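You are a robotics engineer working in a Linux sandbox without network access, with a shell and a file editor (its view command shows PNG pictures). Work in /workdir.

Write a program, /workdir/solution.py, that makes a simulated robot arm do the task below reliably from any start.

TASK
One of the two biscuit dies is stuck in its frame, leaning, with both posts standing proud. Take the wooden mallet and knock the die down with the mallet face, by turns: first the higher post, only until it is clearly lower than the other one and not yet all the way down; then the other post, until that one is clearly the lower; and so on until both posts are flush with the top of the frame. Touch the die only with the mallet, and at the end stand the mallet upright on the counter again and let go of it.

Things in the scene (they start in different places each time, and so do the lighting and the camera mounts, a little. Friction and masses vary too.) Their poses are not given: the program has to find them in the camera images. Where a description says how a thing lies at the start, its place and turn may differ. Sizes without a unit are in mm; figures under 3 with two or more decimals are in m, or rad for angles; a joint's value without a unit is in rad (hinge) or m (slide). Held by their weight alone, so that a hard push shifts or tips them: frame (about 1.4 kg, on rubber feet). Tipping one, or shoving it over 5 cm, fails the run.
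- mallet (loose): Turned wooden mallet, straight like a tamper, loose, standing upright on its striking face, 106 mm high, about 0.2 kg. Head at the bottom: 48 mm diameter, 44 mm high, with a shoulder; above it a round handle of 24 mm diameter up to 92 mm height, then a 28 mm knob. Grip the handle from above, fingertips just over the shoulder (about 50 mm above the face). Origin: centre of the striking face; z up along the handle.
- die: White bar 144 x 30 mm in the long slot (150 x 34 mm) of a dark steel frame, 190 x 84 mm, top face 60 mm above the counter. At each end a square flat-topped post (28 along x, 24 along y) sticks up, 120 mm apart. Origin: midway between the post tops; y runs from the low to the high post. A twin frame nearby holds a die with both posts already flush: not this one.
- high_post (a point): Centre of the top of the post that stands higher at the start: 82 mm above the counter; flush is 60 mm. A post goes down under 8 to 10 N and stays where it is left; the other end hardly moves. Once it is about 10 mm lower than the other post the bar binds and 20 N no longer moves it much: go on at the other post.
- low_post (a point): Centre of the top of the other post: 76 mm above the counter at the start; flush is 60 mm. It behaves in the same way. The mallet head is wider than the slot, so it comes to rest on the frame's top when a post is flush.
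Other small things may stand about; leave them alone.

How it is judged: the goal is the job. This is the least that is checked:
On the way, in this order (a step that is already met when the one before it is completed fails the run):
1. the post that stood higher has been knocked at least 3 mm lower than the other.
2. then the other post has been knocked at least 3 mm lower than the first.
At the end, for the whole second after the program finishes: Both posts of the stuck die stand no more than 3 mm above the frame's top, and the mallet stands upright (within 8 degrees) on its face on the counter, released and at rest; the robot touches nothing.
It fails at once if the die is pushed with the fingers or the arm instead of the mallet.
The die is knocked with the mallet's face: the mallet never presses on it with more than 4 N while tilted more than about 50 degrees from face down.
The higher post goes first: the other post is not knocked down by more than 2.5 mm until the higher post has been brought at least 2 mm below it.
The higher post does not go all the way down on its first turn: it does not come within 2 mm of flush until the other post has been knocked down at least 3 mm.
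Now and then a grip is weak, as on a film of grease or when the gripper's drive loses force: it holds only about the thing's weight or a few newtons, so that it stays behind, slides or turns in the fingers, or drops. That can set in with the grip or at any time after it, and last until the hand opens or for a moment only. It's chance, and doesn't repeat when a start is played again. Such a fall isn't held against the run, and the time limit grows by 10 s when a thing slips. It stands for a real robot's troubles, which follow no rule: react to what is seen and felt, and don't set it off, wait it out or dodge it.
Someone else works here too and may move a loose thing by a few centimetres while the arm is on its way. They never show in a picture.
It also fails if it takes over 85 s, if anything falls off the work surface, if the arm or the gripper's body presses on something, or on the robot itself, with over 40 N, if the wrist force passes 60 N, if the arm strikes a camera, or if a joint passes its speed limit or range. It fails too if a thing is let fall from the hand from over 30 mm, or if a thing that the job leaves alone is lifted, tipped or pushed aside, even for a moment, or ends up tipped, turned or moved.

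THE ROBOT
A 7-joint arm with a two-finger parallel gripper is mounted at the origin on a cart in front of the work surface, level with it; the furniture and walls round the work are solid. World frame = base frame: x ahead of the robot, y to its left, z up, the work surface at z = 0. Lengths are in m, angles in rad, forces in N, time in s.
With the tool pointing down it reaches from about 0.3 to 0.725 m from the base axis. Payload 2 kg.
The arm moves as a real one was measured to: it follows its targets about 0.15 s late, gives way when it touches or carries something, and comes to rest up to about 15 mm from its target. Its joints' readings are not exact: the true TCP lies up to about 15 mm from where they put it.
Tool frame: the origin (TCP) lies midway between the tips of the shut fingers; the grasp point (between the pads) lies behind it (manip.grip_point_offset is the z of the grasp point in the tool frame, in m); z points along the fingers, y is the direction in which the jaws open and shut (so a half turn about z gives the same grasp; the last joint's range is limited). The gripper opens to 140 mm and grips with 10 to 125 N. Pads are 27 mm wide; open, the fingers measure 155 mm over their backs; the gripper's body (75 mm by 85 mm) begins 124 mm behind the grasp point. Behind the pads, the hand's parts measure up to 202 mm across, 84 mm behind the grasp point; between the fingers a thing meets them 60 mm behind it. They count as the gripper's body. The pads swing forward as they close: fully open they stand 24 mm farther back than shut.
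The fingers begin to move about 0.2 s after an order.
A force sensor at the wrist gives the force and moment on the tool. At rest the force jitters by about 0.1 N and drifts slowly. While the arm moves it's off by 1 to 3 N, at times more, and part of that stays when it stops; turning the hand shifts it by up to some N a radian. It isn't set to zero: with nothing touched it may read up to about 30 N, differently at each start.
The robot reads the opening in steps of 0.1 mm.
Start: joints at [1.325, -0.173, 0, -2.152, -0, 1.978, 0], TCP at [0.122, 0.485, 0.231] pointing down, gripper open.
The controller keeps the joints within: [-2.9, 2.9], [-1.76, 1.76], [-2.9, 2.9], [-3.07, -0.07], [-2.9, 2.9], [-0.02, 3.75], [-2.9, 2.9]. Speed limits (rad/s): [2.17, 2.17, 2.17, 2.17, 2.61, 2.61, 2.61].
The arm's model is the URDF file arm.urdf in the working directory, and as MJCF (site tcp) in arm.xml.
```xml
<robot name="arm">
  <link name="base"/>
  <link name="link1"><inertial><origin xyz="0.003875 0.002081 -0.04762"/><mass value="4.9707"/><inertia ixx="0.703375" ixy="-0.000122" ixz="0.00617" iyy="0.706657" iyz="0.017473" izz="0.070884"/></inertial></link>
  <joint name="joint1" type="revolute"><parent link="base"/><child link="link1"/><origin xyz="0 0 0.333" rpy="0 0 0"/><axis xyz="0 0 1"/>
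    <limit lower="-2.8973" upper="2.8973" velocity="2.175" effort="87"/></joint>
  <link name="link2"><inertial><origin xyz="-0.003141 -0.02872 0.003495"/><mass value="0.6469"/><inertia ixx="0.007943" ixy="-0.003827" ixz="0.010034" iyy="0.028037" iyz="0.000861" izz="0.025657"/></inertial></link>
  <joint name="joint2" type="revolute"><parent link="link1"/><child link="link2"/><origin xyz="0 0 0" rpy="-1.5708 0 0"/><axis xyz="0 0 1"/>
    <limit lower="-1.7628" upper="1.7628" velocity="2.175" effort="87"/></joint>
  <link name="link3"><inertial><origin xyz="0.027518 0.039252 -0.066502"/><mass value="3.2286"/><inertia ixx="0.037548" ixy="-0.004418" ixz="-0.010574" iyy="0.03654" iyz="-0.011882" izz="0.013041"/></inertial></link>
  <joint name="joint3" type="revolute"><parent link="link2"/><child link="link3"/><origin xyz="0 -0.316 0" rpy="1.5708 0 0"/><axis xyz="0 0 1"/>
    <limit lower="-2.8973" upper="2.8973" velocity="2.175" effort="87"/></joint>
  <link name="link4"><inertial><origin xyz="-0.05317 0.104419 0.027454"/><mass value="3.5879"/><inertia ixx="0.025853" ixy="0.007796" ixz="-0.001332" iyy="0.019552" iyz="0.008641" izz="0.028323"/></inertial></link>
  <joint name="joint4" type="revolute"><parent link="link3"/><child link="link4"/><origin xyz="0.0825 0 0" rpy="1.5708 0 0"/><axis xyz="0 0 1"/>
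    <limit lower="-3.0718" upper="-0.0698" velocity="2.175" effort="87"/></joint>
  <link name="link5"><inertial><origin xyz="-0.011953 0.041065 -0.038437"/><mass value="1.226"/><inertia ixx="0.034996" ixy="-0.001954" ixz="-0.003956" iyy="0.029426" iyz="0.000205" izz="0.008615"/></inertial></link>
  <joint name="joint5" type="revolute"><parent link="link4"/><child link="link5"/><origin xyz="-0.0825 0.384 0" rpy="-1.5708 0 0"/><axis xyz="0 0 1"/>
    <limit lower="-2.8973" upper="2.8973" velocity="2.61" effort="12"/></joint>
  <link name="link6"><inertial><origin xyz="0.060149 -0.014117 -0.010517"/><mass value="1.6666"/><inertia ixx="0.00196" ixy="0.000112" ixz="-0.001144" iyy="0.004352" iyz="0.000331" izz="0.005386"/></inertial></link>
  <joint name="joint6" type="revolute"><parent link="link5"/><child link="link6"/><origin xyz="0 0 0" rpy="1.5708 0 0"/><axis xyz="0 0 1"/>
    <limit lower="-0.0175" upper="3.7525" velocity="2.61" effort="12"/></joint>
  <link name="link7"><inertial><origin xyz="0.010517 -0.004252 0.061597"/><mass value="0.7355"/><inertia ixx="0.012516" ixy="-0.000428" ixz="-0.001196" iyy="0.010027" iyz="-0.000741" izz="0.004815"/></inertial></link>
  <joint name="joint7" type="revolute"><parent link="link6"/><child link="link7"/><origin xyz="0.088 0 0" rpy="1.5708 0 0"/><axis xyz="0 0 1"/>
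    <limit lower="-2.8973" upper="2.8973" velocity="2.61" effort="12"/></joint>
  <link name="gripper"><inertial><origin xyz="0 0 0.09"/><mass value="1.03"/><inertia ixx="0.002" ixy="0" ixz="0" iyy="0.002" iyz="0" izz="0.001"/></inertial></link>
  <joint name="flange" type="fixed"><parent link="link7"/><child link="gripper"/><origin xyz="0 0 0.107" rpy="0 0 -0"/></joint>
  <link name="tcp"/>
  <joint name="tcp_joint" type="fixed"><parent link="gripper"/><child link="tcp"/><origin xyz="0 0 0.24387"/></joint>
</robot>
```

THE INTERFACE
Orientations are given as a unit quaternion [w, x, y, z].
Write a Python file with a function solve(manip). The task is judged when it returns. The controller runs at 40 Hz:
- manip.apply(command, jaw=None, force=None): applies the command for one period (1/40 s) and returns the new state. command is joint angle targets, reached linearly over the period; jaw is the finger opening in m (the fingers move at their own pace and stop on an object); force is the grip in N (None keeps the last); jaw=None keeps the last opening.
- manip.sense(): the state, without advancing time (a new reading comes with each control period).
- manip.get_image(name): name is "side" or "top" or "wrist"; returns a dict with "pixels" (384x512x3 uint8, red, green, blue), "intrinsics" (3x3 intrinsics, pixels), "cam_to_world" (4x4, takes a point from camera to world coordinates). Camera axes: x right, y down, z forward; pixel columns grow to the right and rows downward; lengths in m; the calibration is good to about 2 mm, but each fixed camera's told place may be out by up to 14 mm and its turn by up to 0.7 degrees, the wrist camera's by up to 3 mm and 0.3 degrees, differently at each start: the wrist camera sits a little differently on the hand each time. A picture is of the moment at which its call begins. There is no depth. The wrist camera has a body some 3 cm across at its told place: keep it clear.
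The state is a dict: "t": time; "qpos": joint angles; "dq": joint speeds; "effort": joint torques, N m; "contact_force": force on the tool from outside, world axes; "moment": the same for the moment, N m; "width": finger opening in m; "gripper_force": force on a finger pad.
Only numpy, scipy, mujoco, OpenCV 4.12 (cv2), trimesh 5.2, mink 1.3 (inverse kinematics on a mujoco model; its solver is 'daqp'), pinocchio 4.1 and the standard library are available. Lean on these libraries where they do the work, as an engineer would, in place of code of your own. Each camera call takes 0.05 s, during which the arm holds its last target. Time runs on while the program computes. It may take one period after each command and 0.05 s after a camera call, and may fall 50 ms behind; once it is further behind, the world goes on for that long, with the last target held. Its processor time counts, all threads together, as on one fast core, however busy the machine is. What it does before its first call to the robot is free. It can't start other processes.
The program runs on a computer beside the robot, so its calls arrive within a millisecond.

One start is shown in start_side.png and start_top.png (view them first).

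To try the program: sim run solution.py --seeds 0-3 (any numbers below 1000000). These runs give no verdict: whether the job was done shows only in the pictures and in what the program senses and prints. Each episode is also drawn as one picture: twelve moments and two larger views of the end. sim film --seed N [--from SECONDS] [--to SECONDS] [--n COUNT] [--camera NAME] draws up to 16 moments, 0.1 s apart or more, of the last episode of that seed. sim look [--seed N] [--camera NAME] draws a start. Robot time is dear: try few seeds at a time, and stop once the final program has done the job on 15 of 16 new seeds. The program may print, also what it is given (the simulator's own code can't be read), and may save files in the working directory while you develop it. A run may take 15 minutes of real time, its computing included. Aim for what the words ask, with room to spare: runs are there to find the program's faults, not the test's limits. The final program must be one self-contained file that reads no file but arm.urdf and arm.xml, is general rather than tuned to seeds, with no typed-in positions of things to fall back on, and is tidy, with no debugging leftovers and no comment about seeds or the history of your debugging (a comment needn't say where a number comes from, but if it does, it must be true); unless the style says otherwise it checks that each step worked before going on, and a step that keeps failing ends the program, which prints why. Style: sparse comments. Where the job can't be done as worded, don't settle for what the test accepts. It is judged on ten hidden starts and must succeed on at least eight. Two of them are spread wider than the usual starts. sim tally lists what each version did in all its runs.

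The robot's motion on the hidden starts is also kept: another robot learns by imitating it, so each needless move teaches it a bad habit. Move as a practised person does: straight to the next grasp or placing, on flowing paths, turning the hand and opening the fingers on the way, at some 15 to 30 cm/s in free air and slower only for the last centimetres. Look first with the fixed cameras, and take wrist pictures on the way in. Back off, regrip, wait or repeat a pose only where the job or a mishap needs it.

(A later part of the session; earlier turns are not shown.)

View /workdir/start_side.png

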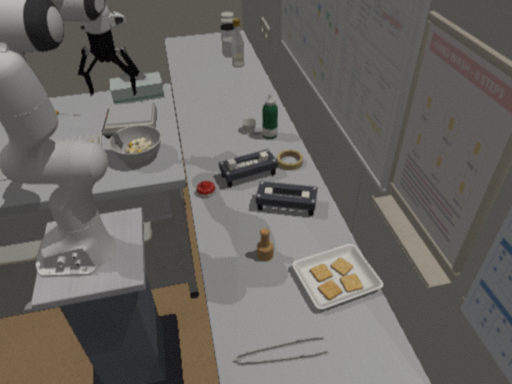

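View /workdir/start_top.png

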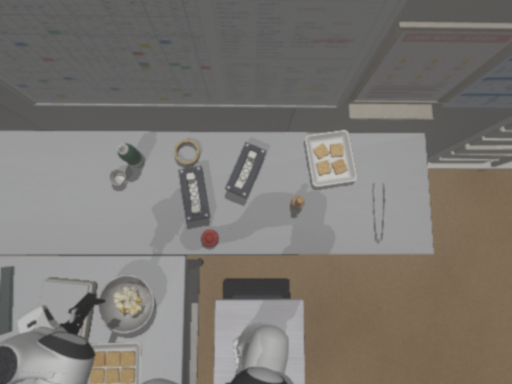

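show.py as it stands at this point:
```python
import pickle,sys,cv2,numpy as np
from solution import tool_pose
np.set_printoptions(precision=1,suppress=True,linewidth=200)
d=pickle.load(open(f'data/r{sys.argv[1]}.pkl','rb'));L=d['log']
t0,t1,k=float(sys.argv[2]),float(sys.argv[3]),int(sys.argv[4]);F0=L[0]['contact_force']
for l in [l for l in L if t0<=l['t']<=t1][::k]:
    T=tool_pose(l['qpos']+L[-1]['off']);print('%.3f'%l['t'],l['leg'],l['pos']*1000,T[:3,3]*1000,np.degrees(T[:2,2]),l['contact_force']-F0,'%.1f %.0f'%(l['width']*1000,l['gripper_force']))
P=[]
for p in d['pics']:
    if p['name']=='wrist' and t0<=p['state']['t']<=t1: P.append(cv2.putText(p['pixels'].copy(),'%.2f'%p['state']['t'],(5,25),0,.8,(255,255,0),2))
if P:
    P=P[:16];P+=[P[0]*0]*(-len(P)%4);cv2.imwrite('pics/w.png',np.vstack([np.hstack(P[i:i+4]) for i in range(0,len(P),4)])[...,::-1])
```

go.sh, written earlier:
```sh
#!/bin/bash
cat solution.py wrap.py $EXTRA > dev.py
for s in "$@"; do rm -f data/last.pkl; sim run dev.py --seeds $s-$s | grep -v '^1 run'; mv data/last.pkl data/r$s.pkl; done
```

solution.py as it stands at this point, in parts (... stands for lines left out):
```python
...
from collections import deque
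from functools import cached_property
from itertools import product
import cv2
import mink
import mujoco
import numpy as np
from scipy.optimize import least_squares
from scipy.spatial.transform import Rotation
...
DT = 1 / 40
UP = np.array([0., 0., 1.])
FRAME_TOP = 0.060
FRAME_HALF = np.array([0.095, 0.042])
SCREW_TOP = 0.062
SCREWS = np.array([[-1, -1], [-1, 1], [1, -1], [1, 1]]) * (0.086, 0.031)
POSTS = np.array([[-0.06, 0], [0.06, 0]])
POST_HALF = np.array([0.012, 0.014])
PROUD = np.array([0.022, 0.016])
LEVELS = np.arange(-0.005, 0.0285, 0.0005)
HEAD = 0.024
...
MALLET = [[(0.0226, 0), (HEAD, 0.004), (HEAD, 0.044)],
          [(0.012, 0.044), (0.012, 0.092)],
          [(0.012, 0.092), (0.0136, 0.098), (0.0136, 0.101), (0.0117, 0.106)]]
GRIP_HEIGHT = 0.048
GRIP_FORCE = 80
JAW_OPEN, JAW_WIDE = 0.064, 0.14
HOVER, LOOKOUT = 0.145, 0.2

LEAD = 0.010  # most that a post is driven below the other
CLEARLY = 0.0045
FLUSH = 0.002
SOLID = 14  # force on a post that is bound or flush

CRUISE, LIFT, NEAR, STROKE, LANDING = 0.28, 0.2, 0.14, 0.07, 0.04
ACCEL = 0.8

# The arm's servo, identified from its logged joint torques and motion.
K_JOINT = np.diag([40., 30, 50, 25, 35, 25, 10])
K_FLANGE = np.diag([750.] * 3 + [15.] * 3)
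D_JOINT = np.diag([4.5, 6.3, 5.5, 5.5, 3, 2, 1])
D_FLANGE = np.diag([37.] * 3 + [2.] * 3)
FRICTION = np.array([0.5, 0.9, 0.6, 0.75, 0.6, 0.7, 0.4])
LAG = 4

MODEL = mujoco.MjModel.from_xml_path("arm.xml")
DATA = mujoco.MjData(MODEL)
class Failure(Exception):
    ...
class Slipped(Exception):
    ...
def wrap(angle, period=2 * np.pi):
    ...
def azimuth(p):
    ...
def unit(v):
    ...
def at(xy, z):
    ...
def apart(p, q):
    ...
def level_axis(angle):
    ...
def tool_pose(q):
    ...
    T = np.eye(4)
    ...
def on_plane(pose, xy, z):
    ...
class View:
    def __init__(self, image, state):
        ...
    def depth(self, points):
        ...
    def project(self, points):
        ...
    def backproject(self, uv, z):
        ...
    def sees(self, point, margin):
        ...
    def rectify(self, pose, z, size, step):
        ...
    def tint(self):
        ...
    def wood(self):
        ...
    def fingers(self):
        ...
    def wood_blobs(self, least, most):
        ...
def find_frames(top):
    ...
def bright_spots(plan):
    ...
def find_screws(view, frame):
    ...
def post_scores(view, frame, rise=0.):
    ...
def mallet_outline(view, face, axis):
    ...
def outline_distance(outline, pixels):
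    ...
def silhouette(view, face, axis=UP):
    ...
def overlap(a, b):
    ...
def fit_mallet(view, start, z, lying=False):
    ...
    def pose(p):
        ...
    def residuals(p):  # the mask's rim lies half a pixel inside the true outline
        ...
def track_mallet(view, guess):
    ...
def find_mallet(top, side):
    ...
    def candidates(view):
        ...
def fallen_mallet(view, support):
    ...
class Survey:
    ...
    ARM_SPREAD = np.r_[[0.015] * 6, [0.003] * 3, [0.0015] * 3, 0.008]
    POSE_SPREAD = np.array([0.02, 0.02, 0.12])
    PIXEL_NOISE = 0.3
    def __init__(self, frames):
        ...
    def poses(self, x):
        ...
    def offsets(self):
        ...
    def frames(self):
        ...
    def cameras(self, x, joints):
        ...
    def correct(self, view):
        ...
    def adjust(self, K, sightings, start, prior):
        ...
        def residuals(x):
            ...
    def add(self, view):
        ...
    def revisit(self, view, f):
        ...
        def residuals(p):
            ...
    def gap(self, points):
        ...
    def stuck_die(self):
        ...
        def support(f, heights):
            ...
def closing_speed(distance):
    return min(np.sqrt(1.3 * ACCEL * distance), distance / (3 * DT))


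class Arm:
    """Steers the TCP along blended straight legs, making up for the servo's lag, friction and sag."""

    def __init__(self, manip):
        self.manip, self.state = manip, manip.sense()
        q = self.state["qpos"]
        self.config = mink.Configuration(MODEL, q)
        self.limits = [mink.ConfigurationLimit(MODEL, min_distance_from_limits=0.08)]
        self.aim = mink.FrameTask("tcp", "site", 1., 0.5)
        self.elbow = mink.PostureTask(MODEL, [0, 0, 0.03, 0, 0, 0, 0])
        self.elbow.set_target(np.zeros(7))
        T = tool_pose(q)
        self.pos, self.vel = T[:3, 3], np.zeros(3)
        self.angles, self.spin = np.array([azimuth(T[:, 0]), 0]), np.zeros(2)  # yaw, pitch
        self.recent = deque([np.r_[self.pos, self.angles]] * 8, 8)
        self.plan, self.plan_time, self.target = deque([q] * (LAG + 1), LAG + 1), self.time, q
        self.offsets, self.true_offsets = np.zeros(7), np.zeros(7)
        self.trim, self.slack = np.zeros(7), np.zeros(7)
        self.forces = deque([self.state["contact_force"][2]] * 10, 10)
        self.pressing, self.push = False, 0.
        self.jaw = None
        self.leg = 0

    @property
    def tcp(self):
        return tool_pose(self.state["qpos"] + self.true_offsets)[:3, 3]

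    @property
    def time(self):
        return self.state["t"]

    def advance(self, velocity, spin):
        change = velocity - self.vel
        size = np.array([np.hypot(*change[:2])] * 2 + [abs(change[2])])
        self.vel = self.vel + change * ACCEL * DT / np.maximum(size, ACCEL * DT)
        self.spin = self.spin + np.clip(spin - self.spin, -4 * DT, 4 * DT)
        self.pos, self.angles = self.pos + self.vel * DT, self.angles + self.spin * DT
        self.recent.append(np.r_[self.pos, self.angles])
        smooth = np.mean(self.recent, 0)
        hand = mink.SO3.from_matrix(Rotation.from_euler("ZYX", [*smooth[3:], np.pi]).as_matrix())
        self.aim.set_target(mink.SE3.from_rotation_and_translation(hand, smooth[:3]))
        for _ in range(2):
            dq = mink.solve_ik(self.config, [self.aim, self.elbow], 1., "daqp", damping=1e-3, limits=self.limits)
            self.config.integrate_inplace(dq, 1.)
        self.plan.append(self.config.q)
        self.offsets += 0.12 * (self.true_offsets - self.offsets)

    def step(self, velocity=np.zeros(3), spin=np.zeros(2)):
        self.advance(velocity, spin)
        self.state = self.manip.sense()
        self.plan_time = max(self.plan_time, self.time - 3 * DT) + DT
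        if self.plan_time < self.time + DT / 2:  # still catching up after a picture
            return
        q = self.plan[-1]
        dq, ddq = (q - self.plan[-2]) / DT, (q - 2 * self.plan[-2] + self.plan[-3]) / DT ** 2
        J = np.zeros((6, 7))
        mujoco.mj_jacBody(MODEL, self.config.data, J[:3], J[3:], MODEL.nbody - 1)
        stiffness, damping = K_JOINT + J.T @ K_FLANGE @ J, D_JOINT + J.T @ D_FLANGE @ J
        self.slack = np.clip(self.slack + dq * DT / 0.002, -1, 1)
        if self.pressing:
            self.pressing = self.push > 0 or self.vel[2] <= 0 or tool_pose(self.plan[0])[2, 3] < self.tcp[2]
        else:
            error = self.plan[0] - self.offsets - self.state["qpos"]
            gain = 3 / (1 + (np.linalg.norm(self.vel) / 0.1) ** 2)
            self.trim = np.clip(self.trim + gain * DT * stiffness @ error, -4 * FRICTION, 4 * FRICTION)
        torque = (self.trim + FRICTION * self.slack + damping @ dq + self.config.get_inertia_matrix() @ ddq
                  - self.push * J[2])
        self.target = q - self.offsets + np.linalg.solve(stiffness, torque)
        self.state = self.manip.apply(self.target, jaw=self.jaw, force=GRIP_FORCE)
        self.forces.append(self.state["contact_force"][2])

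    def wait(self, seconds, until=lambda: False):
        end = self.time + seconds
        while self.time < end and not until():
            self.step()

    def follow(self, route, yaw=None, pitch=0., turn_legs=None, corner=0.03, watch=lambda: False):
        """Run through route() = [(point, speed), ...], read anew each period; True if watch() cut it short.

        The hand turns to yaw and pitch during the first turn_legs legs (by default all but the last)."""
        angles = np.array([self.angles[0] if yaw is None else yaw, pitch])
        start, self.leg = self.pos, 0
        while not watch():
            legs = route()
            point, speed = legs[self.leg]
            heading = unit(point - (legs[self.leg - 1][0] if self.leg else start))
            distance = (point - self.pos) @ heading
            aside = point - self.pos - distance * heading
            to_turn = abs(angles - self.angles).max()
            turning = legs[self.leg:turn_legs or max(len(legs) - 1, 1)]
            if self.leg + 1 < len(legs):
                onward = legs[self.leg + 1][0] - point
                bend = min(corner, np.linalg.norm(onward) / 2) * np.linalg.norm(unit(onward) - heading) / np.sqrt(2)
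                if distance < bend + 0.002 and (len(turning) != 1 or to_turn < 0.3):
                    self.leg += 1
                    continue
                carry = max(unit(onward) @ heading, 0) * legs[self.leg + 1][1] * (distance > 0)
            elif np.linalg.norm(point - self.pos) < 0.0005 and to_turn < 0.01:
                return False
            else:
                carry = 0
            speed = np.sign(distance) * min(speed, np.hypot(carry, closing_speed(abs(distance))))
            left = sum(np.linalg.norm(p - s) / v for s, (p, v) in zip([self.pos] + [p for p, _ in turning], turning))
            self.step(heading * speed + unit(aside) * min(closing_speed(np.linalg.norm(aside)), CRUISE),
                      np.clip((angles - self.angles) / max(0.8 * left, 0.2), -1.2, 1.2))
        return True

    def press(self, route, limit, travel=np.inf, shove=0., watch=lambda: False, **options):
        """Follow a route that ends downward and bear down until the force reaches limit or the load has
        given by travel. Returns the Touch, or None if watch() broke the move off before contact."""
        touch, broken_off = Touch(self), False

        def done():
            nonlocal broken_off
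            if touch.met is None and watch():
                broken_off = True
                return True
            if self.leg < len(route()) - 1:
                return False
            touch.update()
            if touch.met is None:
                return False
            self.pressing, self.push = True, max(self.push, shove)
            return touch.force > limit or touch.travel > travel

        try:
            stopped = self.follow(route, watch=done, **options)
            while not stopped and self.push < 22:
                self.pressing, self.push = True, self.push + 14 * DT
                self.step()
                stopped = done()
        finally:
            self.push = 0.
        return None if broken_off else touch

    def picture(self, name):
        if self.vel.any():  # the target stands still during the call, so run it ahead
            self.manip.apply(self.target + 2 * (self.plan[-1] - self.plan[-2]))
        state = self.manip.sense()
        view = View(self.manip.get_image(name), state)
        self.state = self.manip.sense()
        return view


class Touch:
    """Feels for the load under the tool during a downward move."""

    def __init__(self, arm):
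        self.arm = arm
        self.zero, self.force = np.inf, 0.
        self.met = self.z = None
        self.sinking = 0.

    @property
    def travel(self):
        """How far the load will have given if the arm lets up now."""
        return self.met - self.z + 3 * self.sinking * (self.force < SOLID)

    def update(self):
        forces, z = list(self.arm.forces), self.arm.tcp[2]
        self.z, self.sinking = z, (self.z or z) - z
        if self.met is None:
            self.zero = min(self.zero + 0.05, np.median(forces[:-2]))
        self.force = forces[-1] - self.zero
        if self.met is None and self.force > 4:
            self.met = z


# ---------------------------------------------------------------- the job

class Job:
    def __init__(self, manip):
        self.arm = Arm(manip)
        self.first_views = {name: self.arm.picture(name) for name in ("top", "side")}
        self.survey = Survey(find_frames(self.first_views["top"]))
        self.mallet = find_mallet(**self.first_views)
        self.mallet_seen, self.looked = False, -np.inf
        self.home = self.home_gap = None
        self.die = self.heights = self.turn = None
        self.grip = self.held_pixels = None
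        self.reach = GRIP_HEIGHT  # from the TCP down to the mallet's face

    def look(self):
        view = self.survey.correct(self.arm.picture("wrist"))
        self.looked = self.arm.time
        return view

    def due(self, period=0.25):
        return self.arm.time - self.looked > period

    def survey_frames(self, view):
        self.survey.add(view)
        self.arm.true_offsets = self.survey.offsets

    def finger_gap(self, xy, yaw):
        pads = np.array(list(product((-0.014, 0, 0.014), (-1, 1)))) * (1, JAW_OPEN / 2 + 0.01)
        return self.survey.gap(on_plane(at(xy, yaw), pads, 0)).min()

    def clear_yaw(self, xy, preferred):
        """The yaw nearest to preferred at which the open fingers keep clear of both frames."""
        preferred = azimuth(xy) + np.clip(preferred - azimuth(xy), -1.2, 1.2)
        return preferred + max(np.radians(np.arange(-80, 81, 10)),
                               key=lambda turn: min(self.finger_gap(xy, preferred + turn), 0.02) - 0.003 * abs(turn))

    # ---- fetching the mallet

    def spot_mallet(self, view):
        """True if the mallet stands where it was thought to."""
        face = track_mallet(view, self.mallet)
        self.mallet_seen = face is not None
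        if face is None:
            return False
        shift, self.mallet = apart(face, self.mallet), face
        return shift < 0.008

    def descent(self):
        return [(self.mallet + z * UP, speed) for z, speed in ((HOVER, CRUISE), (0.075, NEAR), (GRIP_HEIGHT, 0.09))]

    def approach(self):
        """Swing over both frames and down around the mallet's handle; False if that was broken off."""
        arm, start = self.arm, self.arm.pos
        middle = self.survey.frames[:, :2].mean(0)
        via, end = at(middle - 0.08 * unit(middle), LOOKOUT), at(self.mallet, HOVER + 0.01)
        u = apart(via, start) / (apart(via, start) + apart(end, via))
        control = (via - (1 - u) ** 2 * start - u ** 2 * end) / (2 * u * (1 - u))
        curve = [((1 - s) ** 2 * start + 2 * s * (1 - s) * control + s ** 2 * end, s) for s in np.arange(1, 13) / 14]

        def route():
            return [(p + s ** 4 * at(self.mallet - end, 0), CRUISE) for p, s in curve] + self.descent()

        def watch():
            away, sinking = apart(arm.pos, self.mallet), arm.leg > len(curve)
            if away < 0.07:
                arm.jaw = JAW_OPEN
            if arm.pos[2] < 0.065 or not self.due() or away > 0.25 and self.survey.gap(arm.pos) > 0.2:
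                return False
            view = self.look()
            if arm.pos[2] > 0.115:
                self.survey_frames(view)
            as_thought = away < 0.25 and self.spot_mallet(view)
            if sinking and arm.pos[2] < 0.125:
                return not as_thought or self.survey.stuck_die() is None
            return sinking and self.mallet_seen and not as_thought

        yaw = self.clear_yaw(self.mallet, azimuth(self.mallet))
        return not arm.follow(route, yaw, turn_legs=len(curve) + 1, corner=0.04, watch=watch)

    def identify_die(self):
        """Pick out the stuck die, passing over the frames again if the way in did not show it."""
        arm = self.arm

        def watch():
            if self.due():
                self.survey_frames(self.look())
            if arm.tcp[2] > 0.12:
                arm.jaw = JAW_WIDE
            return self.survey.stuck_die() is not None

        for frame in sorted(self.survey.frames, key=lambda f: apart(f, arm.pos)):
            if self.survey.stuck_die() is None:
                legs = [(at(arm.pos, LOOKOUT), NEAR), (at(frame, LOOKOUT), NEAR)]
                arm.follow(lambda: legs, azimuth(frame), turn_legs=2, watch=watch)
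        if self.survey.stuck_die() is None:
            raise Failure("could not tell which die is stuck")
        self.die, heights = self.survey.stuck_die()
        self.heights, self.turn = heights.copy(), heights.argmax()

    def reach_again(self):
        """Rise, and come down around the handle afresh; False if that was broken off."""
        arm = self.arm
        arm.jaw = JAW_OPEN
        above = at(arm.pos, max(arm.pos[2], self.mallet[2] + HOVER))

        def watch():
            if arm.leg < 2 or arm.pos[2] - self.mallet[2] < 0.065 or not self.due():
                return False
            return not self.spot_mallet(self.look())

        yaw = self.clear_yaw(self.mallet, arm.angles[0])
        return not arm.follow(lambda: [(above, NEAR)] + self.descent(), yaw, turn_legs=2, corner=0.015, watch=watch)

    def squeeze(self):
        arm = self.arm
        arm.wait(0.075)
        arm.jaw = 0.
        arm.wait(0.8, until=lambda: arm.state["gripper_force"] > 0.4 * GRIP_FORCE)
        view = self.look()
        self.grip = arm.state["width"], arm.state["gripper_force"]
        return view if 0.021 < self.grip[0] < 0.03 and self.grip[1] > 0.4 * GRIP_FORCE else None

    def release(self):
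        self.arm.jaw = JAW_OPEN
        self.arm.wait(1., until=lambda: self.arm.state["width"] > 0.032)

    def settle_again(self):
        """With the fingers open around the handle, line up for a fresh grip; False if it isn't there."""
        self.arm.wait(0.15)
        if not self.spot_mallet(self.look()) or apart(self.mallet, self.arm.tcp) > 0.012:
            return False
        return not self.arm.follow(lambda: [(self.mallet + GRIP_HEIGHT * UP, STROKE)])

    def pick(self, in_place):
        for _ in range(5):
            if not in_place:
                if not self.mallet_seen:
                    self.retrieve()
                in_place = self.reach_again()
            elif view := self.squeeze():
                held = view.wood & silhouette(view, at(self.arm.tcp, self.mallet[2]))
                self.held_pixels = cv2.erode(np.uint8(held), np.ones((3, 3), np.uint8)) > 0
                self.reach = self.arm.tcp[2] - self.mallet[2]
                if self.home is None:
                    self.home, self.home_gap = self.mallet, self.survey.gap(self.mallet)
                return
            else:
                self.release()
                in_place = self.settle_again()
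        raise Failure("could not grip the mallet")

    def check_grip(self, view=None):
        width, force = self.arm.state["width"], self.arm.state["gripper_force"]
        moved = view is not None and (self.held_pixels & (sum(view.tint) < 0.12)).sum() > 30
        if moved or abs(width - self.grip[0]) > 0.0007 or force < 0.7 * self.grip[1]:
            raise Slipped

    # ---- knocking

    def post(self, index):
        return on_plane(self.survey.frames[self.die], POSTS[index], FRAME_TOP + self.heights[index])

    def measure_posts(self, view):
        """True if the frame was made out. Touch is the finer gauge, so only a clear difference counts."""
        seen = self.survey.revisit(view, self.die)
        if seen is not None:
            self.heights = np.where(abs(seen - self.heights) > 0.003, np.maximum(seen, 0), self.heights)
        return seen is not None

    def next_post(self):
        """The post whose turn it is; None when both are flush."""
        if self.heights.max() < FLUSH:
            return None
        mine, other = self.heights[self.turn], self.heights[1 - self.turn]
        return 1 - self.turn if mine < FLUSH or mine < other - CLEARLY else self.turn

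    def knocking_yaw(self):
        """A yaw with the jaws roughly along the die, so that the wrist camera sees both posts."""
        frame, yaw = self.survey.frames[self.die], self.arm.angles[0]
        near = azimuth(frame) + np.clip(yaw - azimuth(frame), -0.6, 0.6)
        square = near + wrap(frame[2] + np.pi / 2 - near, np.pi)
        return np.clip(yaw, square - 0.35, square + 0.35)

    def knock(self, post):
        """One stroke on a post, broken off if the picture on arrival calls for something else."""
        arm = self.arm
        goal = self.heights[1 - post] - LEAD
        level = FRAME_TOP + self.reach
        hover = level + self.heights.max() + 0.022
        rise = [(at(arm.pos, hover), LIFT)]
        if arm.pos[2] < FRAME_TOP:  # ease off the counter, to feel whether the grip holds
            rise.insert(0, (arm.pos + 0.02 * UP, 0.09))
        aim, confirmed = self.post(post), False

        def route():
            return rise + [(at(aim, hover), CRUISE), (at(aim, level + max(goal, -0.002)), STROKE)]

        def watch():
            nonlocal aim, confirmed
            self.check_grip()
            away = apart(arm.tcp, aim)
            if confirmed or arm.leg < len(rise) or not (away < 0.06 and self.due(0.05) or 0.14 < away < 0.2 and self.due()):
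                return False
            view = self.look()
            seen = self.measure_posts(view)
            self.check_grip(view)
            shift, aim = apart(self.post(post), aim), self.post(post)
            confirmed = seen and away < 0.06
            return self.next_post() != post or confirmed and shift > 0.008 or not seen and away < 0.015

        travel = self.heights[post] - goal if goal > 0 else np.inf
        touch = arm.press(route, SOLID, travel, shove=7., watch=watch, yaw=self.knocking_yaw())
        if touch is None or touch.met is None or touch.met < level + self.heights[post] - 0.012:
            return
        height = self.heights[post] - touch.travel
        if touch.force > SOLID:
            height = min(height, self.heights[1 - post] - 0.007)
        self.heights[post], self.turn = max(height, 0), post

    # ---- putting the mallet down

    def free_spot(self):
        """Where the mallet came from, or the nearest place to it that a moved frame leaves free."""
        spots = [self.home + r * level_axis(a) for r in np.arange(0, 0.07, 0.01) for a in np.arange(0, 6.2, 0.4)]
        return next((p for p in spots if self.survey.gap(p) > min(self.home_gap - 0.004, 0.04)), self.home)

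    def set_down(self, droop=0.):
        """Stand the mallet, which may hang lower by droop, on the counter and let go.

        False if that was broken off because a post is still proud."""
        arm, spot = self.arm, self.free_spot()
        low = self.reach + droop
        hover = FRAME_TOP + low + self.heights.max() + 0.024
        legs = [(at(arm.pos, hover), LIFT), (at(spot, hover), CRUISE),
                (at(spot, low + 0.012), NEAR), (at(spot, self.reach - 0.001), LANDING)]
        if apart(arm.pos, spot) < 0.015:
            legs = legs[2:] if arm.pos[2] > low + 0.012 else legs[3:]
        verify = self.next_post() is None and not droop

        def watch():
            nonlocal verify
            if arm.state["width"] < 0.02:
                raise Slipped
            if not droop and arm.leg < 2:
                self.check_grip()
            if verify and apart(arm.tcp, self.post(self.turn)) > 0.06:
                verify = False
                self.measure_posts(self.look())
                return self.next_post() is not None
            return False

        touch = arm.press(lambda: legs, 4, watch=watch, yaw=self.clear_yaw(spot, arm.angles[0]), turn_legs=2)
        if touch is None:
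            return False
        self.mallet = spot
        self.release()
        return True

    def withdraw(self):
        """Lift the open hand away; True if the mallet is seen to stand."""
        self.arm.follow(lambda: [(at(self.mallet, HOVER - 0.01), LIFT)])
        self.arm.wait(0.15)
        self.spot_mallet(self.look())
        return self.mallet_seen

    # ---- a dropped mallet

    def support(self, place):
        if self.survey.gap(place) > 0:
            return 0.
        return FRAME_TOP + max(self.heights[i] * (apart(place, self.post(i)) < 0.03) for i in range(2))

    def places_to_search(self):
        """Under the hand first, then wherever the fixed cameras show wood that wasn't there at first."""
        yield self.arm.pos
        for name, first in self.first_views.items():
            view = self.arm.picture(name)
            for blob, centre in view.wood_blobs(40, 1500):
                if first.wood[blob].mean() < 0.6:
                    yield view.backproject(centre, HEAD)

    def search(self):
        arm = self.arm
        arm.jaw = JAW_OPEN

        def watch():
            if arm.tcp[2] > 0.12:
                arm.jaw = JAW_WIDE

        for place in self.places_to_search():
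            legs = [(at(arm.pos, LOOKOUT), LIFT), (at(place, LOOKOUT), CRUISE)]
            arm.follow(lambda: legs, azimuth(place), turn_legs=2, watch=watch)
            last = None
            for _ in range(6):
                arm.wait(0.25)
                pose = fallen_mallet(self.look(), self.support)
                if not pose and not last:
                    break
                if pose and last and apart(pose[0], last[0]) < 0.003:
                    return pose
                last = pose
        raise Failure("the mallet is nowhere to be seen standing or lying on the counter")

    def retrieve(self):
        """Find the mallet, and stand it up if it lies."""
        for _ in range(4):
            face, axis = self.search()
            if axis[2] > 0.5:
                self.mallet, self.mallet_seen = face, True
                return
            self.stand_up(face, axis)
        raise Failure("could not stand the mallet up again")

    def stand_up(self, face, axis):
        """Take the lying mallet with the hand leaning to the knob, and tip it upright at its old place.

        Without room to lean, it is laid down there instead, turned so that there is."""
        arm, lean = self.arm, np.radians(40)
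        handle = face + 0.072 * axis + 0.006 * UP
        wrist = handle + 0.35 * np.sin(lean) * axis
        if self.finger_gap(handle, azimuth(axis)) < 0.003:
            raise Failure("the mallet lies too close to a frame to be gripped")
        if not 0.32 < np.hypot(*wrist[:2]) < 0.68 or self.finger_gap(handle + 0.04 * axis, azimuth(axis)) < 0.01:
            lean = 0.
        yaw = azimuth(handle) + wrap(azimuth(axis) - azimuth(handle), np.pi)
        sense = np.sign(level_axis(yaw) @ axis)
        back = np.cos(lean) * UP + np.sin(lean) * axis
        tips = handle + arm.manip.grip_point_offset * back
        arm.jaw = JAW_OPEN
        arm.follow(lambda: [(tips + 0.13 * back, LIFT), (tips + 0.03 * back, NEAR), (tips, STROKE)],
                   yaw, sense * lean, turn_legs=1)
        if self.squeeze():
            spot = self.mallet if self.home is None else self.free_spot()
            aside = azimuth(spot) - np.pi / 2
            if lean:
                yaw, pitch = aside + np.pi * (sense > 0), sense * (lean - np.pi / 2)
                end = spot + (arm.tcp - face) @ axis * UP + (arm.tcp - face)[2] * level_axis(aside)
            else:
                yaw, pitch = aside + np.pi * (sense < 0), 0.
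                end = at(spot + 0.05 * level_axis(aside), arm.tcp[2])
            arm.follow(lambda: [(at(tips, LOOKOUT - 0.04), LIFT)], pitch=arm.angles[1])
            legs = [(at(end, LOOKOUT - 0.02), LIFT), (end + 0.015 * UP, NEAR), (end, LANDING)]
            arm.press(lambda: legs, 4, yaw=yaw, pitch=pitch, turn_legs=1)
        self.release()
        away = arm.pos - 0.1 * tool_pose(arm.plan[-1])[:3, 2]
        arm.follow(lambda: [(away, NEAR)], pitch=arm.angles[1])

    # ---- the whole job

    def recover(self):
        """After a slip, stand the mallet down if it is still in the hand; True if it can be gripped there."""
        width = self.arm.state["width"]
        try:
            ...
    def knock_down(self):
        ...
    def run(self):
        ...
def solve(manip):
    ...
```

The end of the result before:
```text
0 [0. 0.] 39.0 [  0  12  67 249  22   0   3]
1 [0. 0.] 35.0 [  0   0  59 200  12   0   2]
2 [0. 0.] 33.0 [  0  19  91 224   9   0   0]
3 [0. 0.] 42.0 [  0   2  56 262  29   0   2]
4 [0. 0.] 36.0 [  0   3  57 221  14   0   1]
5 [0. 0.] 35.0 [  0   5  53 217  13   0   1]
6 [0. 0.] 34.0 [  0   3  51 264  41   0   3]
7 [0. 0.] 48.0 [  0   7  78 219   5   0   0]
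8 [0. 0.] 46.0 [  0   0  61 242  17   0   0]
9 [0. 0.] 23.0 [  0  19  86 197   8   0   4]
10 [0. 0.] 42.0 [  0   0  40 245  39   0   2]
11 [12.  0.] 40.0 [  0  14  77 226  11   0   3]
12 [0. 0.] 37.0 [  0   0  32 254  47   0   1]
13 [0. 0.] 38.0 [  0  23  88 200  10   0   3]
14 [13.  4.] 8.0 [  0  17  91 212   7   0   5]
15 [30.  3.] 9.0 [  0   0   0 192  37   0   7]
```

```bash
cd /workdir && python - <<'E'
exec(open('ed.py').read())
rep("cv2.erode(np.uint8(held), np.ones((3, 3), np.uint8))","cv2.erode(np.uint8(held), np.ones((5, 5), np.uint8))")
s=s.replace("sum(view.tint) < 0.12","sum(view.tint) < 0.1")
save()
E
./go.sh 15 16 17
```

```text
seed 15: ran (17.57 s, 0.12 s of it while the program computed)
  peaks (forces smoothed over 0.04 s; joint_speed as a share of its limit): {'wrist_N': 12.84, 'joint_speed': 0.47}
  printed:
    survey [ 0.0111 -0.0012 -0.0059  0.0263  0.0016 -0.0225] 0.0151 [27.1224 45.5385 38.5179 31.4066] (1, array([0.022, 0.016])) True
    grip 4.3417 (0.023711000000000003, 77.69276067650935) [0.0004 0.0002 0.049 ]
    posts 4.94 None [0.022 0.016]
    posts 5.29 [   nan 0.0156] [0.022 0.016]
    posts 5.74 [   nan 0.0158] [0.022 0.016]
    knock 6.39 [0.0228 0.0121] 8.3 [-0.0033 -0.0007]
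    posts 7.02 [0.006   nan] [0.0059 0.016 ]
    knock 7.82 [ 0.0152 -0.0003] 14.7 [-0.0017 -0.0033]
    posts 8.44 [0.006   nan] [0.0059 0.    ]
    knock 9.42 [ 0.0067 -0.0003] 14.2 [-0.0014 -0.0004]
    posts 10.04 [   nan 0.0032] [0. 0.]
    posts 10.84 None [0.     0.0032]
    posts 11.34 [nan nan] [0.     0.0032]
    knock 12.67 [ 0.0001 -0.0004] 14.3 [ 0.0001 -0.001 ]
    posts 13.29 [nan nan] [0. 0.]
    down 15.0917 3.708119434206458e-05 4.324423946403621
    The die is flush and the mallet stands on the counter.
seed 15 drawn, picture: /workdir/pics/film_40_15.png
seed 16: ran (15.47 s, 0.12 s of it while the program computed)
  peaks (forces smoothed over 0.04 s; joint_speed as a share of its limit): {'wrist_N': 10.94, 'joint_speed': 0.47}; upsets: ['frame was moved 20 mm at 1.5 s']
  printed:
    survey [ 0.0052 -0.0027 -0.0093  0.0217  0.0026 -0.0217] 0.0016 [98.1382 84.8095 61.1189 64.8196] (0, array([0.016, 0.022])) True
    grip 4.4917 (0.023842000000000002, 77.54743991763462) [0.0004 0.0002 0.049 ]
    posts 6.27 [0.0155 0.0217] [0.016 0.022]
    posts 6.77 [nan nan] [0.016 0.022]
    knock 7.42 [0.0234 0.0122] 8.7 [-0.0018 -0.0025]
    posts 8.04 [   nan 0.0057] [0.016  0.0056]
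    knock 8.82 [0.0159 0.0001] 21.2 [-0.0008 -0.0016]
    posts 9.44 [-0.0006  0.0062] [0.     0.0056]
    knock 10.14 [0.0084 0.0005] 17.8 [-0.0019 -0.0012]
    posts 10.77 [nan nan] [0. 0.]
    down 12.9667 3.0291711313384928e-05 7.890885458286503
    The die is flush and the mallet stands on the counter.
seed 16 drawn, picture: /workdir/pics/film_41_16.png
seed 17: ran (16.81 s, 0.13 s of it while the program computed)
  peaks (forces smoothed over 0.04 s; joint_speed as a share of its limit): {'wrist_N': 12.51, 'joint_speed': 0.37}
  printed:
    survey [ 0.0112  0.0059 -0.0045  0.0231  0.0057 -0.0261] -0.001 [67.662  73.5981 69.2084 17.5023] (1, array([0.016, 0.022])) True
    grip 5.1833 (0.023711000000000003, 77.78309722679012) [-0.0001 -0.001   0.0488]
    posts 7.11 [0.0156 0.0217] [0.016 0.022]
    posts 7.61 [0.0152 0.0214] [0.016 0.022]
    knock 8.33 [0.0222 0.0103] 7.9 [-0.0033  0.0008]
    posts 8.96 [0.0158    nan] [0.016  0.0059]
    knock 9.76 [ 0.016  -0.0001] 14.6 [-0.0016  0.0025]
    posts 10.38 [-0.0002     nan] [0.     0.0059]
    knock 11.31 [ 0.0072 -0.0002] 14.0 [-0.002  -0.0007]
    posts 11.93 [ 0.0026 -0.0009] [0. 0.]
    down 14.3083 2.7575331515927726e-05 8.216973845388933
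    The die is flush and the mallet stands on the counter.
seed 17 drawn, picture: /workdir/pics/film_42_17.png
```

```bash
cd /workdir && python - <<'E'
exec(open('ed.py').read())
rep("""        self.die = self.heights = self.turn = None
""","""        self.die = self.heights = self.turn = None
        self.felt_flush = np.zeros(2, bool)
""")
rep("""            self.heights = np.where(abs(seen - self.heights) > 0.003, np.maximum(seen, 0), self.heights)
""","""            differs = abs(seen - self.heights) > np.where(self.felt_flush, 0.008, 0.003)
            self.heights = np.where(differs, np.maximum(seen, 0), self.heights)
""")
rep("""        self.heights[post], self.turn = max(height, 0), post
""","""        self.heights[post], self.turn = max(height, 0), post
        self.felt_flush[post] = touch.force > SOLID and touch.z < min(level + 0.0015, touch.met - 0.003)
""")
save()
E
cat > inj.py <<'E'

_apply=_Rec.apply; _inj={}
_ji=Job.__init__
def _j(self,m): _inj['job']=self; _ji(self,m)
Job.__init__=_j
def _ap(s,c,jaw=None,force=None):
    j=_inj.get('job')
    if j is not None and getattr(j,'held_pixels',None) is not None:
        t=j.arm.time
        if 't' not in _inj and _WHEN(j): _inj['t']=t; print('INJECT',t,j.arm.tcp)
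        if 't' in _inj and t<_inj['t']+0.4 and jaw==0.: jaw=0.034
    return _apply(s,c,jaw=jaw,force=force)
_Rec.apply=_ap
E
(cat inj.py; echo "_WHEN=lambda j: j.arm.pos[2]>0.11") > injA.py
EXTRA=injA.py ./go.sh 18
```

```text
seed 18: stopped at 8.50 s: the arm or the gripper's body pressed on something with over 40 N (arm wrist2 on whiteboard_c0) (8.5 s, 0.13 s of it while the program computed)
  peaks (forces smoothed over 0.04 s; joint_speed as a share of its limit): {'wrist_N': 9.26, 'joint_speed': 0.6}
  printed:
    survey [ 0.0018 -0.0008 -0.0139  0.0216  0.0046 -0.0251] 0.0035 [104.0154  96.8667  36.4999  37.659 ] (1, array([0.022, 0.016])) True
    grip 5.0083 (0.023842000000000002, 78.16335079696728) [0.0006 0.0007 0.0489]
    INJECT 5.4333 [ 0.4751 -0.2954  0.0705]
    SLIP 5.6583 0.027772 0.0 False
    found 7.6333 [ 0.5013 -0.27    0.024 ] [0.4157 0.9095 0.    ]
seed 18 drawn, picture: /workdir/pics/film_43_18.png
```

View /workdir/pics/film_43_18.png

```bash
cd /workdir && python show.py 18 5.3 9 3
```

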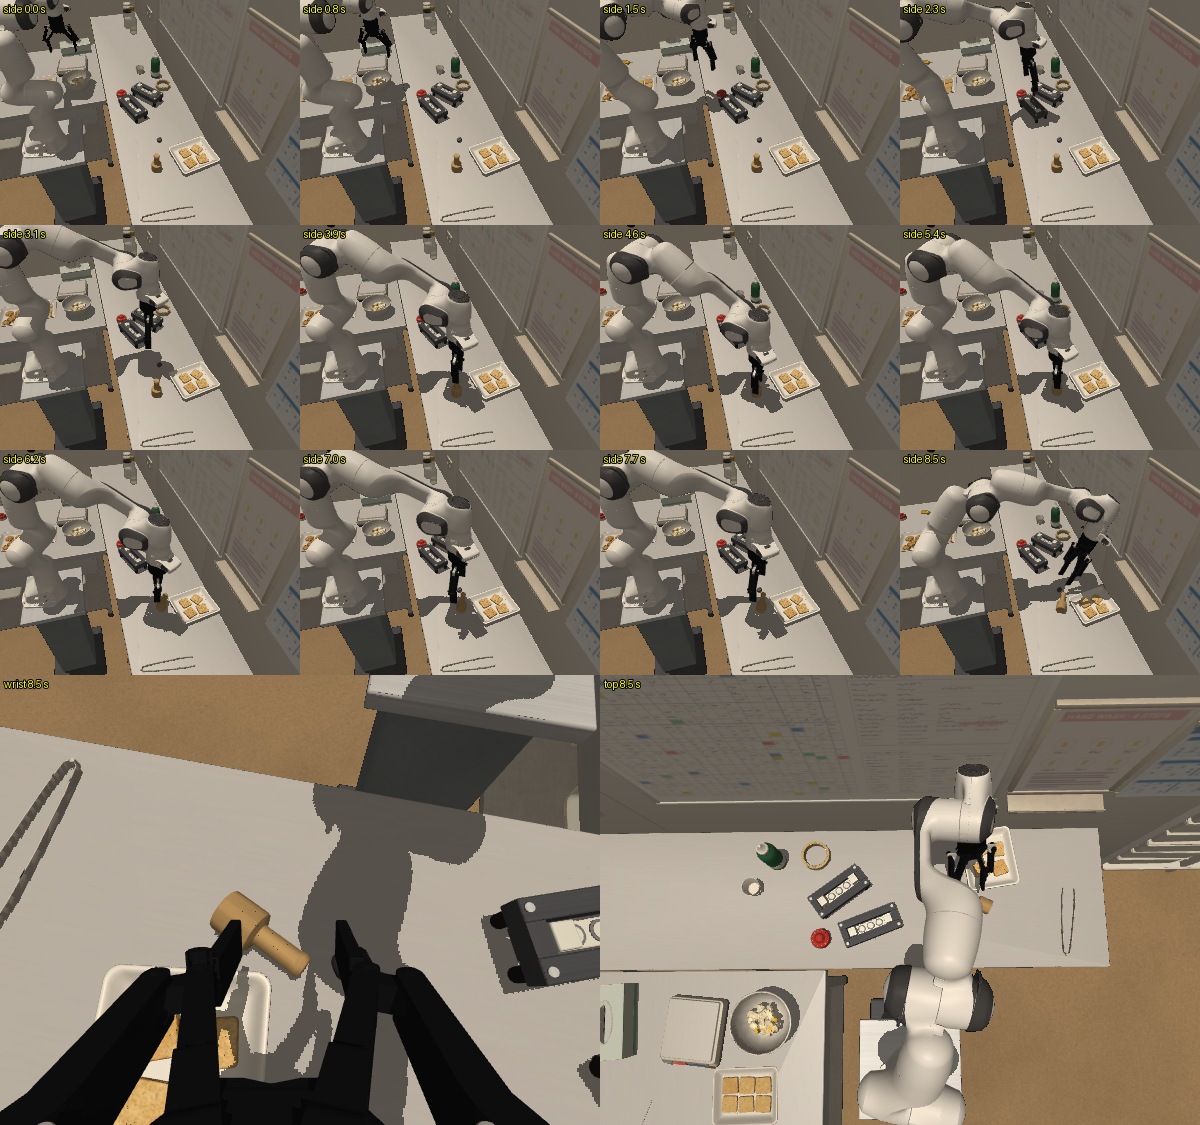

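```text
5.308 1 [ 473.4 -294.8   80.9] [ 474.3 -294.9   55.6] [ 0.2 -0. ] [ 0.7  0.2 -3.7] 23.7 78
5.383 1 [ 473.4 -294.8   95.6] [ 474.7 -295.2   63.4] [ 0.2 -0. ] [ 0.6  0.9 -3.6] 23.7 78
5.458 1 [ 473.4 -294.8  110.6] [ 475.2 -295.5   74.7] [ 0.2 -0.1] [-0.3  0.6 -4.8] 23.7 78
5.533 1 [ 473.4 -294.8  125.1] [ 475.4 -295.6   89.3] [ 0.2 -0.1] [ 0.7  0.7 -2.8] 23.7 78
5.608 2 [ 474.2 -291.9  136.8] [ 475.4 -295.6  105.6] [ 0.2 -0.1] [ 0.4 -0.3 -2.9] 23.7 78
5.683 0 [ 475.8 -285.6  145.3] [ 475.2 -295.4  121.2] [ 0.2 -0.1] [ 1.9 -0.6  0.1] 32.6 0
5.758 0 [ 476.6 -282.7  149.5] [ 475.6 -293.7  135.1] [ 0.3 -0.1] [ 0.4 -1.6  0.6] 33.9 0
5.833 0 [ 476.2 -284.2  149.2] [ 476.4 -289.3  145. ] [ 0.3 -0.1] [0.3 0.3 1.8] 34.1 0
5.908 0 [ 475.4 -287.2  144.3] [ 477.1 -284.7  149.9] [ 0.3 -0.1] [0.4 2.  1.4] 34.1 0
5.983 0 [ 475.  -289.   135.1] [ 477.  -283.6  150.1] [ 0.2 -0.1] [0.7 0.7 1. ] 34.1 0
6.058 0 [ 474.5 -290.7  124.8] [ 475.6 -284.5  146.4] [-0.   0.1] [0.6 0.9 1.8] 30.0 0
6.133 0 [ 474.2 -292.   115. ] [ 474.6 -286.6  138.1] [-0.2  0.1] [ 0.2 -0.5  0.9] 11.7 0
6.208 0 [ 474.2 -291.9  109.1] [ 473.6 -288.5  126.8] [-0.2  0.2] [ 0.5  0.4 -0.9] 0.1 0
6.283 0 [ 474.2 -291.9  107.8] [ 473.  -289.9  116.1] [-0.2  0.2] [ 0.1  0.  -1.1] 0.0 0
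6.358 0 [ 474.2 -291.9  110.9] [ 473.  -290.8  109.1] [-0.2  0.2] [-0.5 -0.2 -1.7] 10.0 0
6.433 0 [ 474.2 -291.9  118.6] [ 473.4 -291.1  107.4] [-0.2  0.2] [-0.   0.1 -0.4] 28.6 0
6.508 0 [ 474.2 -291.9  130.8] [ 474.2 -291.6  109.6] [0. 0.] [ 0.6  0.2 -1.3] 47.3 0
6.583 0 [ 474.2 -291.9  145.8] [ 475.3 -292.3  116.4] [ 0.2 -0.1] [ 0.2  0.1 -2.4] 66.2 0
6.658 0 [ 474.2 -291.9  160.8] [ 475.9 -292.7  128.4] [ 0.3 -0.2] [ 1.2 -0.4 -0.1] 84.9 0
6.733 0 [ 474.2 -291.9  174.9] [ 476.2 -292.9  143.6] [ 0.4 -0.2] [ 1.  -0.2 -0.9] 103.6 0
6.808 0 [ 474.2 -291.9  186. ] [ 476.2 -292.9  159.6] [ 0.4 -0.2] [1.1 1.4 0.8] 122.4 0
6.883 0 [ 474.2 -291.9  194. ] [ 475.9 -292.7  173.9] [ 0.4 -0.2] [ 1.  -0.2 -0.6] 139.1 0
6.958 0 [ 474.2 -291.9  198.4] [ 475.6 -292.5  185.3] [ 0.3 -0.1] [-0.1 -0.5  1.2] 140.0 0
7.033 1 [ 474.2 -291.9  199.5] [ 475.3 -292.3  193. ] [ 0.3 -0.1] [ 0.  -0.2  0.8] 140.0 0
7.108 1 [ 474.2 -291.9  199.5] [ 475.  -292.1  197. ] [ 0.2 -0.1] [ 0.7 -0.1  0.9] 140.0 0
7.183 1 [ 474.2 -291.9  199.5] [ 474.7 -292.   198.1] [ 0.1 -0. ] [ 0.8 -0.   0.7] 140.0 0
7.258 1 [ 474.2 -291.9  199.5] [ 474.4 -291.8  198. ] [ 0.1 -0. ] [ 0.2 -0.1  0.4] 140.0 0
7.383 1 [ 474.2 -291.9  199.5] [ 474.4 -291.8  198.1] [0.1 0. ] [ 0.3 -0.2  0.1] 140.0 0
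7.458 1 [ 474.2 -291.9  199.5] [ 474.4 -291.8  198.4] [0.1 0. ] [0.4 0.  0.4] 140.0 0
7.533 1 [ 474.2 -291.9  199.5] [ 474.4 -291.8  198.8] [0.1 0. ] [ 0.4 -0.  -0. ] 140.0 0
7.658 0 [ 475.7 -289.3  196.5] [ 474.4 -291.8  199.4] [0.1 0. ] [0.7 0.1 0.2] 140.0 0
7.733 0 [ 479.4 -282.8  191.8] [ 474.2 -291.7  199.4] [0. 0.] [ 0.2 -0.1  0.7] 140.0 0
7.808 0 [ 485.3 -272.3  187.2] [ 473.7 -289.7  198.1] [-0.7  0.4] [-1.7 -0.7  0.6] 140.0 0
7.883 0 [ 492.2 -260.2  181.6] [ 475.9 -284.5  194.8] [-2.4  1.1] [-1.4 -0.6  0.6] 130.1 0
7.958 0 [ 498.9 -248.4  175.3] [ 481.2 -275.9  190.3] [-5.3  2.1] [-1.3 -2.1 -0.1] 111.5 0
8.033 0 [ 505.6 -236.6  168.9] [ 489.  -264.9  184.9] [-8.9  2.9] [ 1.  -1.8  0.5] 92.6 0
8.108 0 [ 512.3 -224.8  162.4] [ 497.3 -253.2  178.3] [-12.7   3. ] [ 1.3 -0.   0.8] 73.9 0
8.183 0 [ 519.  -213.1  155.9] [ 504.9 -241.4  171. ] [-16.3   2.6] [1.3 0.2 0.4] 64.1 0
8.258 0 [ 525.7 -201.3  149.4] [ 511.9 -229.7  163.7] [-19.8   1.5] [-0.2 -0.6  0.8] 64.1 0
8.333 0 [ 532.4 -189.6  142.9] [ 518.8 -217.8  156.9] [-22.9  -0.2] [ 0.  -1.5  0.5] 64.1 0
8.408 0 [ 539.1 -177.8  136.4] [ 525.8 -205.7  150.3] [-25.6  -2.5] [ 0.8 -1.1  0.2] 64.1 0
8.483 0 [ 545.8 -166.1  129.9] [ 532.7 -193.4  143.8] [-27.9  -5.2] [ 1.5 -1.6 -1.1] 64.1 0
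```

```bash
cd /workdir && python - <<'E'
exec(open('ed.py').read())
between("    def stand_up(self, face, axis):","    # ---- the whole job",'''    def can_lean(self, place, side):
        """Whether the wrist, leaning from place to that side, is in reach and no nearer the back wall than the work."""
        wrist = place + 0.27 * level_axis(side)
        return wrist[0] < max(place[0], *self.survey.frames[:, 0]) and 0.34 < np.hypot(*wrist[:2]) < 0.68

    def stand_up(self, face, axis):
        """Take the lying mallet with the hand leaning to the knob, and tip it upright at its old place.

        Without room to lean, it is laid down there instead, turned so that there is."""
        arm, handle, heading = self.arm, face + 0.072 * axis + 0.004 * UP, azimuth(axis)
        spot = self.mallet if self.home is None else self.free_spot()
        over_frames = azimuth(self.survey.frames.mean(0) - spot)
        sides = [a for a in over_frames + np.arange(-3, 3, 0.15) if self.can_lean(spot, a)]
        if not sides or self.finger_gap(handle, heading) < 0.003:
            raise Failure("there is no room to pick up the lying mallet")
        side = min(sides, key=lambda a: abs(a - over_frames))
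        lean = 0.7 * (self.can_lean(face, heading) and self.finger_gap(handle + 0.04 * axis, heading) > 0.01)
        yaw = azimuth(handle) + wrap(heading - azimuth(handle), np.pi)
        sense = np.sign(level_axis(yaw) @ axis)
        back = np.cos(lean) * UP + np.sin(lean) * axis
        tips = handle + arm.manip.grip_point_offset * back

        arm.jaw = JAW_OPEN
        arm.follow(lambda: [(tips + 0.16 * back, LIFT)], yaw)
        arm.follow(lambda: [(tips + 0.07 * back, NEAR), (tips + 0.02 * back, NEAR), (tips, STROKE)],
                   pitch=sense * lean, turn_legs=1)
        arm.wait(0.2)
        if self.squeeze():
            along, above = (arm.tcp - face) @ axis, (arm.tcp - face)[2]
            if lean:
                yaw, pitch = side + np.pi * (sense > 0), sense * (lean - np.pi / 2)
                end = spot + along * UP + above * level_axis(side)
            else:
                yaw, pitch = side + np.pi * (sense < 0), 0.
                end = at(spot + 0.03 * level_axis(side), arm.tcp[2])
            legs = [(at(tips, LOOKOUT), LIFT), (at(end, LOOKOUT), LIFT)]
            arm.follow(lambda: legs[:1])
            arm.follow(lambda: legs[1:], azimuth(spot) + wrap(yaw - azimuth(spot)))
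            legs = [(end + 0.05 * UP, NEAR), (end + 0.012 * UP, STROKE), (end, LANDING)]
            arm.press(lambda: legs, 4, pitch=pitch, turn_legs=1)
        self.release()
        away = arm.pos - 0.09 * tool_pose(arm.plan[-1])[:3, 2]
        arm.follow(lambda: [(away, NEAR)], pitch=arm.angles[1])

''')
save()
E
cat > t16.py <<'E'
# kinematic dry run of stand_up
import numpy as np,solution as S,mujoco
np.set_printoptions(precision=3,suppress=True,linewidth=200)
class M:
    grip_point_offset=-0.02
    def __init__(s): s.t=0;s.q=np.array([0,-0.173,0,-2.152,0,1.978,0.]);s.w=.14;s.held=None;s.log=[];s.arm=None
    def sense(s): return dict(t=s.t,qpos=s.q.copy(),dq=0*s.q,contact_force=np.array([0,0,s.f()]),width=s.w,gripper_force=80*(s.w<.025))
    def f(s):
        if s.held is None: return 0
        P=S.tool_pose(s.q)@s.held;low=P[2,3]-.024*np.hypot(*P[:2,2]);return max(0,-low*8000)
    def apply(s,c,jaw=None,force=None):
        q=s.arm.plan[0];s.log.append((q,(q-s.q)*40));s.q=q.copy();s.t+=.025
        if jaw is not None: s.w=max(jaw,.024)
        if s.w<.025 and s.held is None: s.held=np.linalg.inv(S.tool_pose(s.q))@s.P
        if s.held is not None: s.P=S.tool_pose(s.q)@s.held
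        if s.w>.025: s.held=None
        return s.sense()
rng=np.random.default_rng(0)
for k in range(14):
    m=M();J=S.Job.__new__(S.Job);J.arm=m.arm=S.Arm(m);J.survey=S.Survey(np.array([[.46,.1,1.],[.55,.2,2.]]));J.look=lambda:1
    J.home=np.array([rng.uniform(.42,.62),rng.uniform(-.3,-.08),0]);J.home_gap=.1
    face=J.home+[*rng.uniform(-.05,.05,2),.024];ax=S.level_axis(rng.uniform(0,6.28));n=0
    m.P=np.eye(4);m.P[:3,:3]=np.c_[S.UP,np.cross(ax,S.UP),ax];m.P[:3,3]=face
    J.arm.follow(lambda:[(S.at(face,.2),.3)],S.azimuth(face));t0=m.t;m.log=[]
    while m.P[2,2]<.5 and n<4:
        J.stand_up(m.P[:3,3].copy(),S.unit(m.P[:3,2]*[1,1,0]));n+=1;J.arm.follow(lambda:[(S.at(J.arm.pos,.2),.2)],S.azimuth(J.arm.pos))
    Q=np.array([l[0] for l in m.log]);W=[]
    for q in Q: S.tool_pose(q);W.append(S.DATA.xpos[-4:].copy())
    W=np.array(W)
    print(n,round(m.t-t0,1),m.P[:3,3]-J.home,m.P[2,2].round(3),'x',W[...,0].max().round(2),J.home[0].round(2),'r',np.hypot(W[...,0],W[...,1]).min().round(2),'lim',np.min([Q-S.MODEL.jnt_range[:,0],S.MODEL.jnt_range[:,1]-Q]).round(2),'v',abs(np.array([l[1] for l in m.log])).max().round(2))
E
OMP_NUM_THREADS=1 python t16.py
```

```text
2 27.7 [0.001 0.    0.   ] 1.0 x 0.59 0.55 r 0.44 lim 0.61 v 2.08
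2 26.9 [0.001 0.    0.   ] 1.0 x 0.69 0.6 r 0.46 lim 0.65 v 2.13
2 28.7 [0.001 0.    0.   ] 1.0 x 0.62 0.58 r 0.47 lim 0.68 v 2.27
2 25.6 [-0.001  0.     0.   ] 1.0 x 0.51 0.46 r 0.32 lim 0.35 v 2.91
1 11.9 [-0.  0.  0.] 1.0 x 0.53 0.43 r 0.39 lim 0.44 v 1.96
1 11.5 [-0.  0.  0.] 1.0 x 0.57 0.5 r 0.39 lim 0.5 v 1.85
1 12.4 [-0.  0.  0.] 1.0 x 0.6 0.56 r 0.27 lim 0.24 v 4.35
1 12.9 [0.001 0.    0.   ] 1.0 x 0.56 0.48 r 0.28 lim 0.27 v 3.57
1 12.9 [0. 0. 0.] 1.0 x 0.58 0.53 r 0.27 lim 0.22 v 7.92
2 27.7 [0.001 0.    0.   ] 1.0 x 0.65 0.6 r 0.47 lim 0.7 v 2.22
1 13.4 [0.001 0.    0.   ] 1.0 x 0.61 0.58 r 0.4 lim 0.65 v 3.3
2 26.0 [0.001 0.    0.   ] 1.0 x 0.55 0.45 r 0.39 lim 0.44 v 1.79
1 13.4 [0.001 0.    0.   ] 1.0 x 0.57 0.5 r 0.3 lim 0.33 v 2.81
2 26.5 [0.001 0.    0.   ] 1.0 x 0.66 0.55 r 0.45 lim 0.63 v 2.13
```

```bash
cd /workdir && python - <<'E'
exec(open('ed.py').read())
rep('''        """Whether the wrist, leaning from place to that side, is in reach and no nearer the back wall than the work."""
        wrist = place + 0.27 * level_axis(side)
        return wrist[0] < max(place[0], *self.survey.frames[:, 0]) and 0.34 < np.hypot(*wrist[:2]) < 0.68
''','''        """The hand leans only sideways, and with the wrist no nearer to the back wall than the work is."""
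        wrist = place + 0.27 * level_axis(side)
        return (-0.62 < np.cos(side - azimuth(place)) < 0.3 and np.hypot(*wrist[:2]) < 0.7
                and wrist[0] < max(place[0], *self.survey.frames[:, 0]))
''')
rep("np.clip((angles - self.angles) / max(0.8 * left, 0.2), -1.2, 1.2))","np.clip((angles - self.angles) / max(0.8 * left, 0.2), -SPIN, SPIN))")
rep("ACCEL = 0.8\n","ACCEL = 0.8\nSPIN = np.array([1.2, 0.65])  # yaw, pitch\nJOINT_SPEED = 1.6\n")
rep("""        self.plan.append(self.config.q)
""","""        change = self.config.q - self.plan[-1]
        self.plan.append(self.plan[-1] + change / max(abs(change).max() / (JOINT_SPEED * DT), 1))
""")
save()
E
sed -i 's/range(14)/range(20)/' t16.py; OMP_NUM_THREADS=1 python t16.py
```

```text
2 28.0 [0.001 0.001 0.001] 1.0 x 0.63 0.55 r 0.45 lim 0.62 v 1.47
2 27.2 [0.    0.001 0.001] 1.0 x 0.69 0.6 r 0.46 lim 0.66 v 1.51
4 45.3 [ 0.006 -0.042  0.026] 0.0 x 0.62 0.58 r 0.55 lim 0.73 v 1.2
2 26.0 [-0.001  0.001  0.001] 1.0 x 0.51 0.46 r 0.31 lim 0.35 v 1.6
1 12.2 [-0.     0.001  0.001] 1.0 x 0.56 0.43 r 0.39 lim 0.45 v 1.58
1 11.8 [-0.     0.001  0.001] 1.0 x 0.6 0.5 r 0.39 lim 0.51 v 1.55
2 26.0 [0.001 0.001 0.001] 1.0 x 0.63 0.56 r 0.41 lim 0.62 v 1.52
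2 25.6 [0.001 0.001 0.001] 1.0 x 0.59 0.48 r 0.4 lim 0.49 v 1.52
2 25.2 [0.001 0.001 0.001] 1.0 x 0.62 0.53 r 0.44 lim 0.59 v 1.48
2 28.0 [0.    0.001 0.001] 1.0 x 0.66 0.6 r 0.47 lim 0.7 v 1.58
2 25.0 [0.001 0.001 0.001] 1.0 x 0.65 0.58 r 0.46 lim 0.67 v 1.58
2 26.4 [0.001 0.001 0.001] 1.0 x 0.58 0.45 r 0.39 lim 0.44 v 1.54
2 25.2 [0.001 0.001 0.001] 1.0 x 0.6 0.5 r 0.39 lim 0.56 v 1.49
2 26.8 [0.001 0.001 0.001] 1.0 x 0.66 0.55 r 0.45 lim 0.64 v 1.54
2 25.7 [0.001 0.001 0.001] 1.0 x 0.62 0.55 r 0.38 lim 0.54 v 1.5
2 25.7 [0.001 0.001 0.001] 1.0 x 0.6 0.51 r 0.41 lim 0.5 v 1.51
2 25.2 [0.001 0.001 0.001] 1.0 x 0.64 0.57 r 0.44 lim 0.63 v 1.48
2 29.1 [0.001 0.001 0.001] 1.0 x 0.63 0.57 r 0.45 lim 0.59 v 1.48
2 27.1 [0.    0.001 0.001] 1.0 x 0.64 0.61 r 0.46 lim 0.64 v 1.5
4 44.6 [ 0.009 -0.041  0.026] 0.0 x 0.69 0.61 r 0.56 lim 0.71 v 1.33
```

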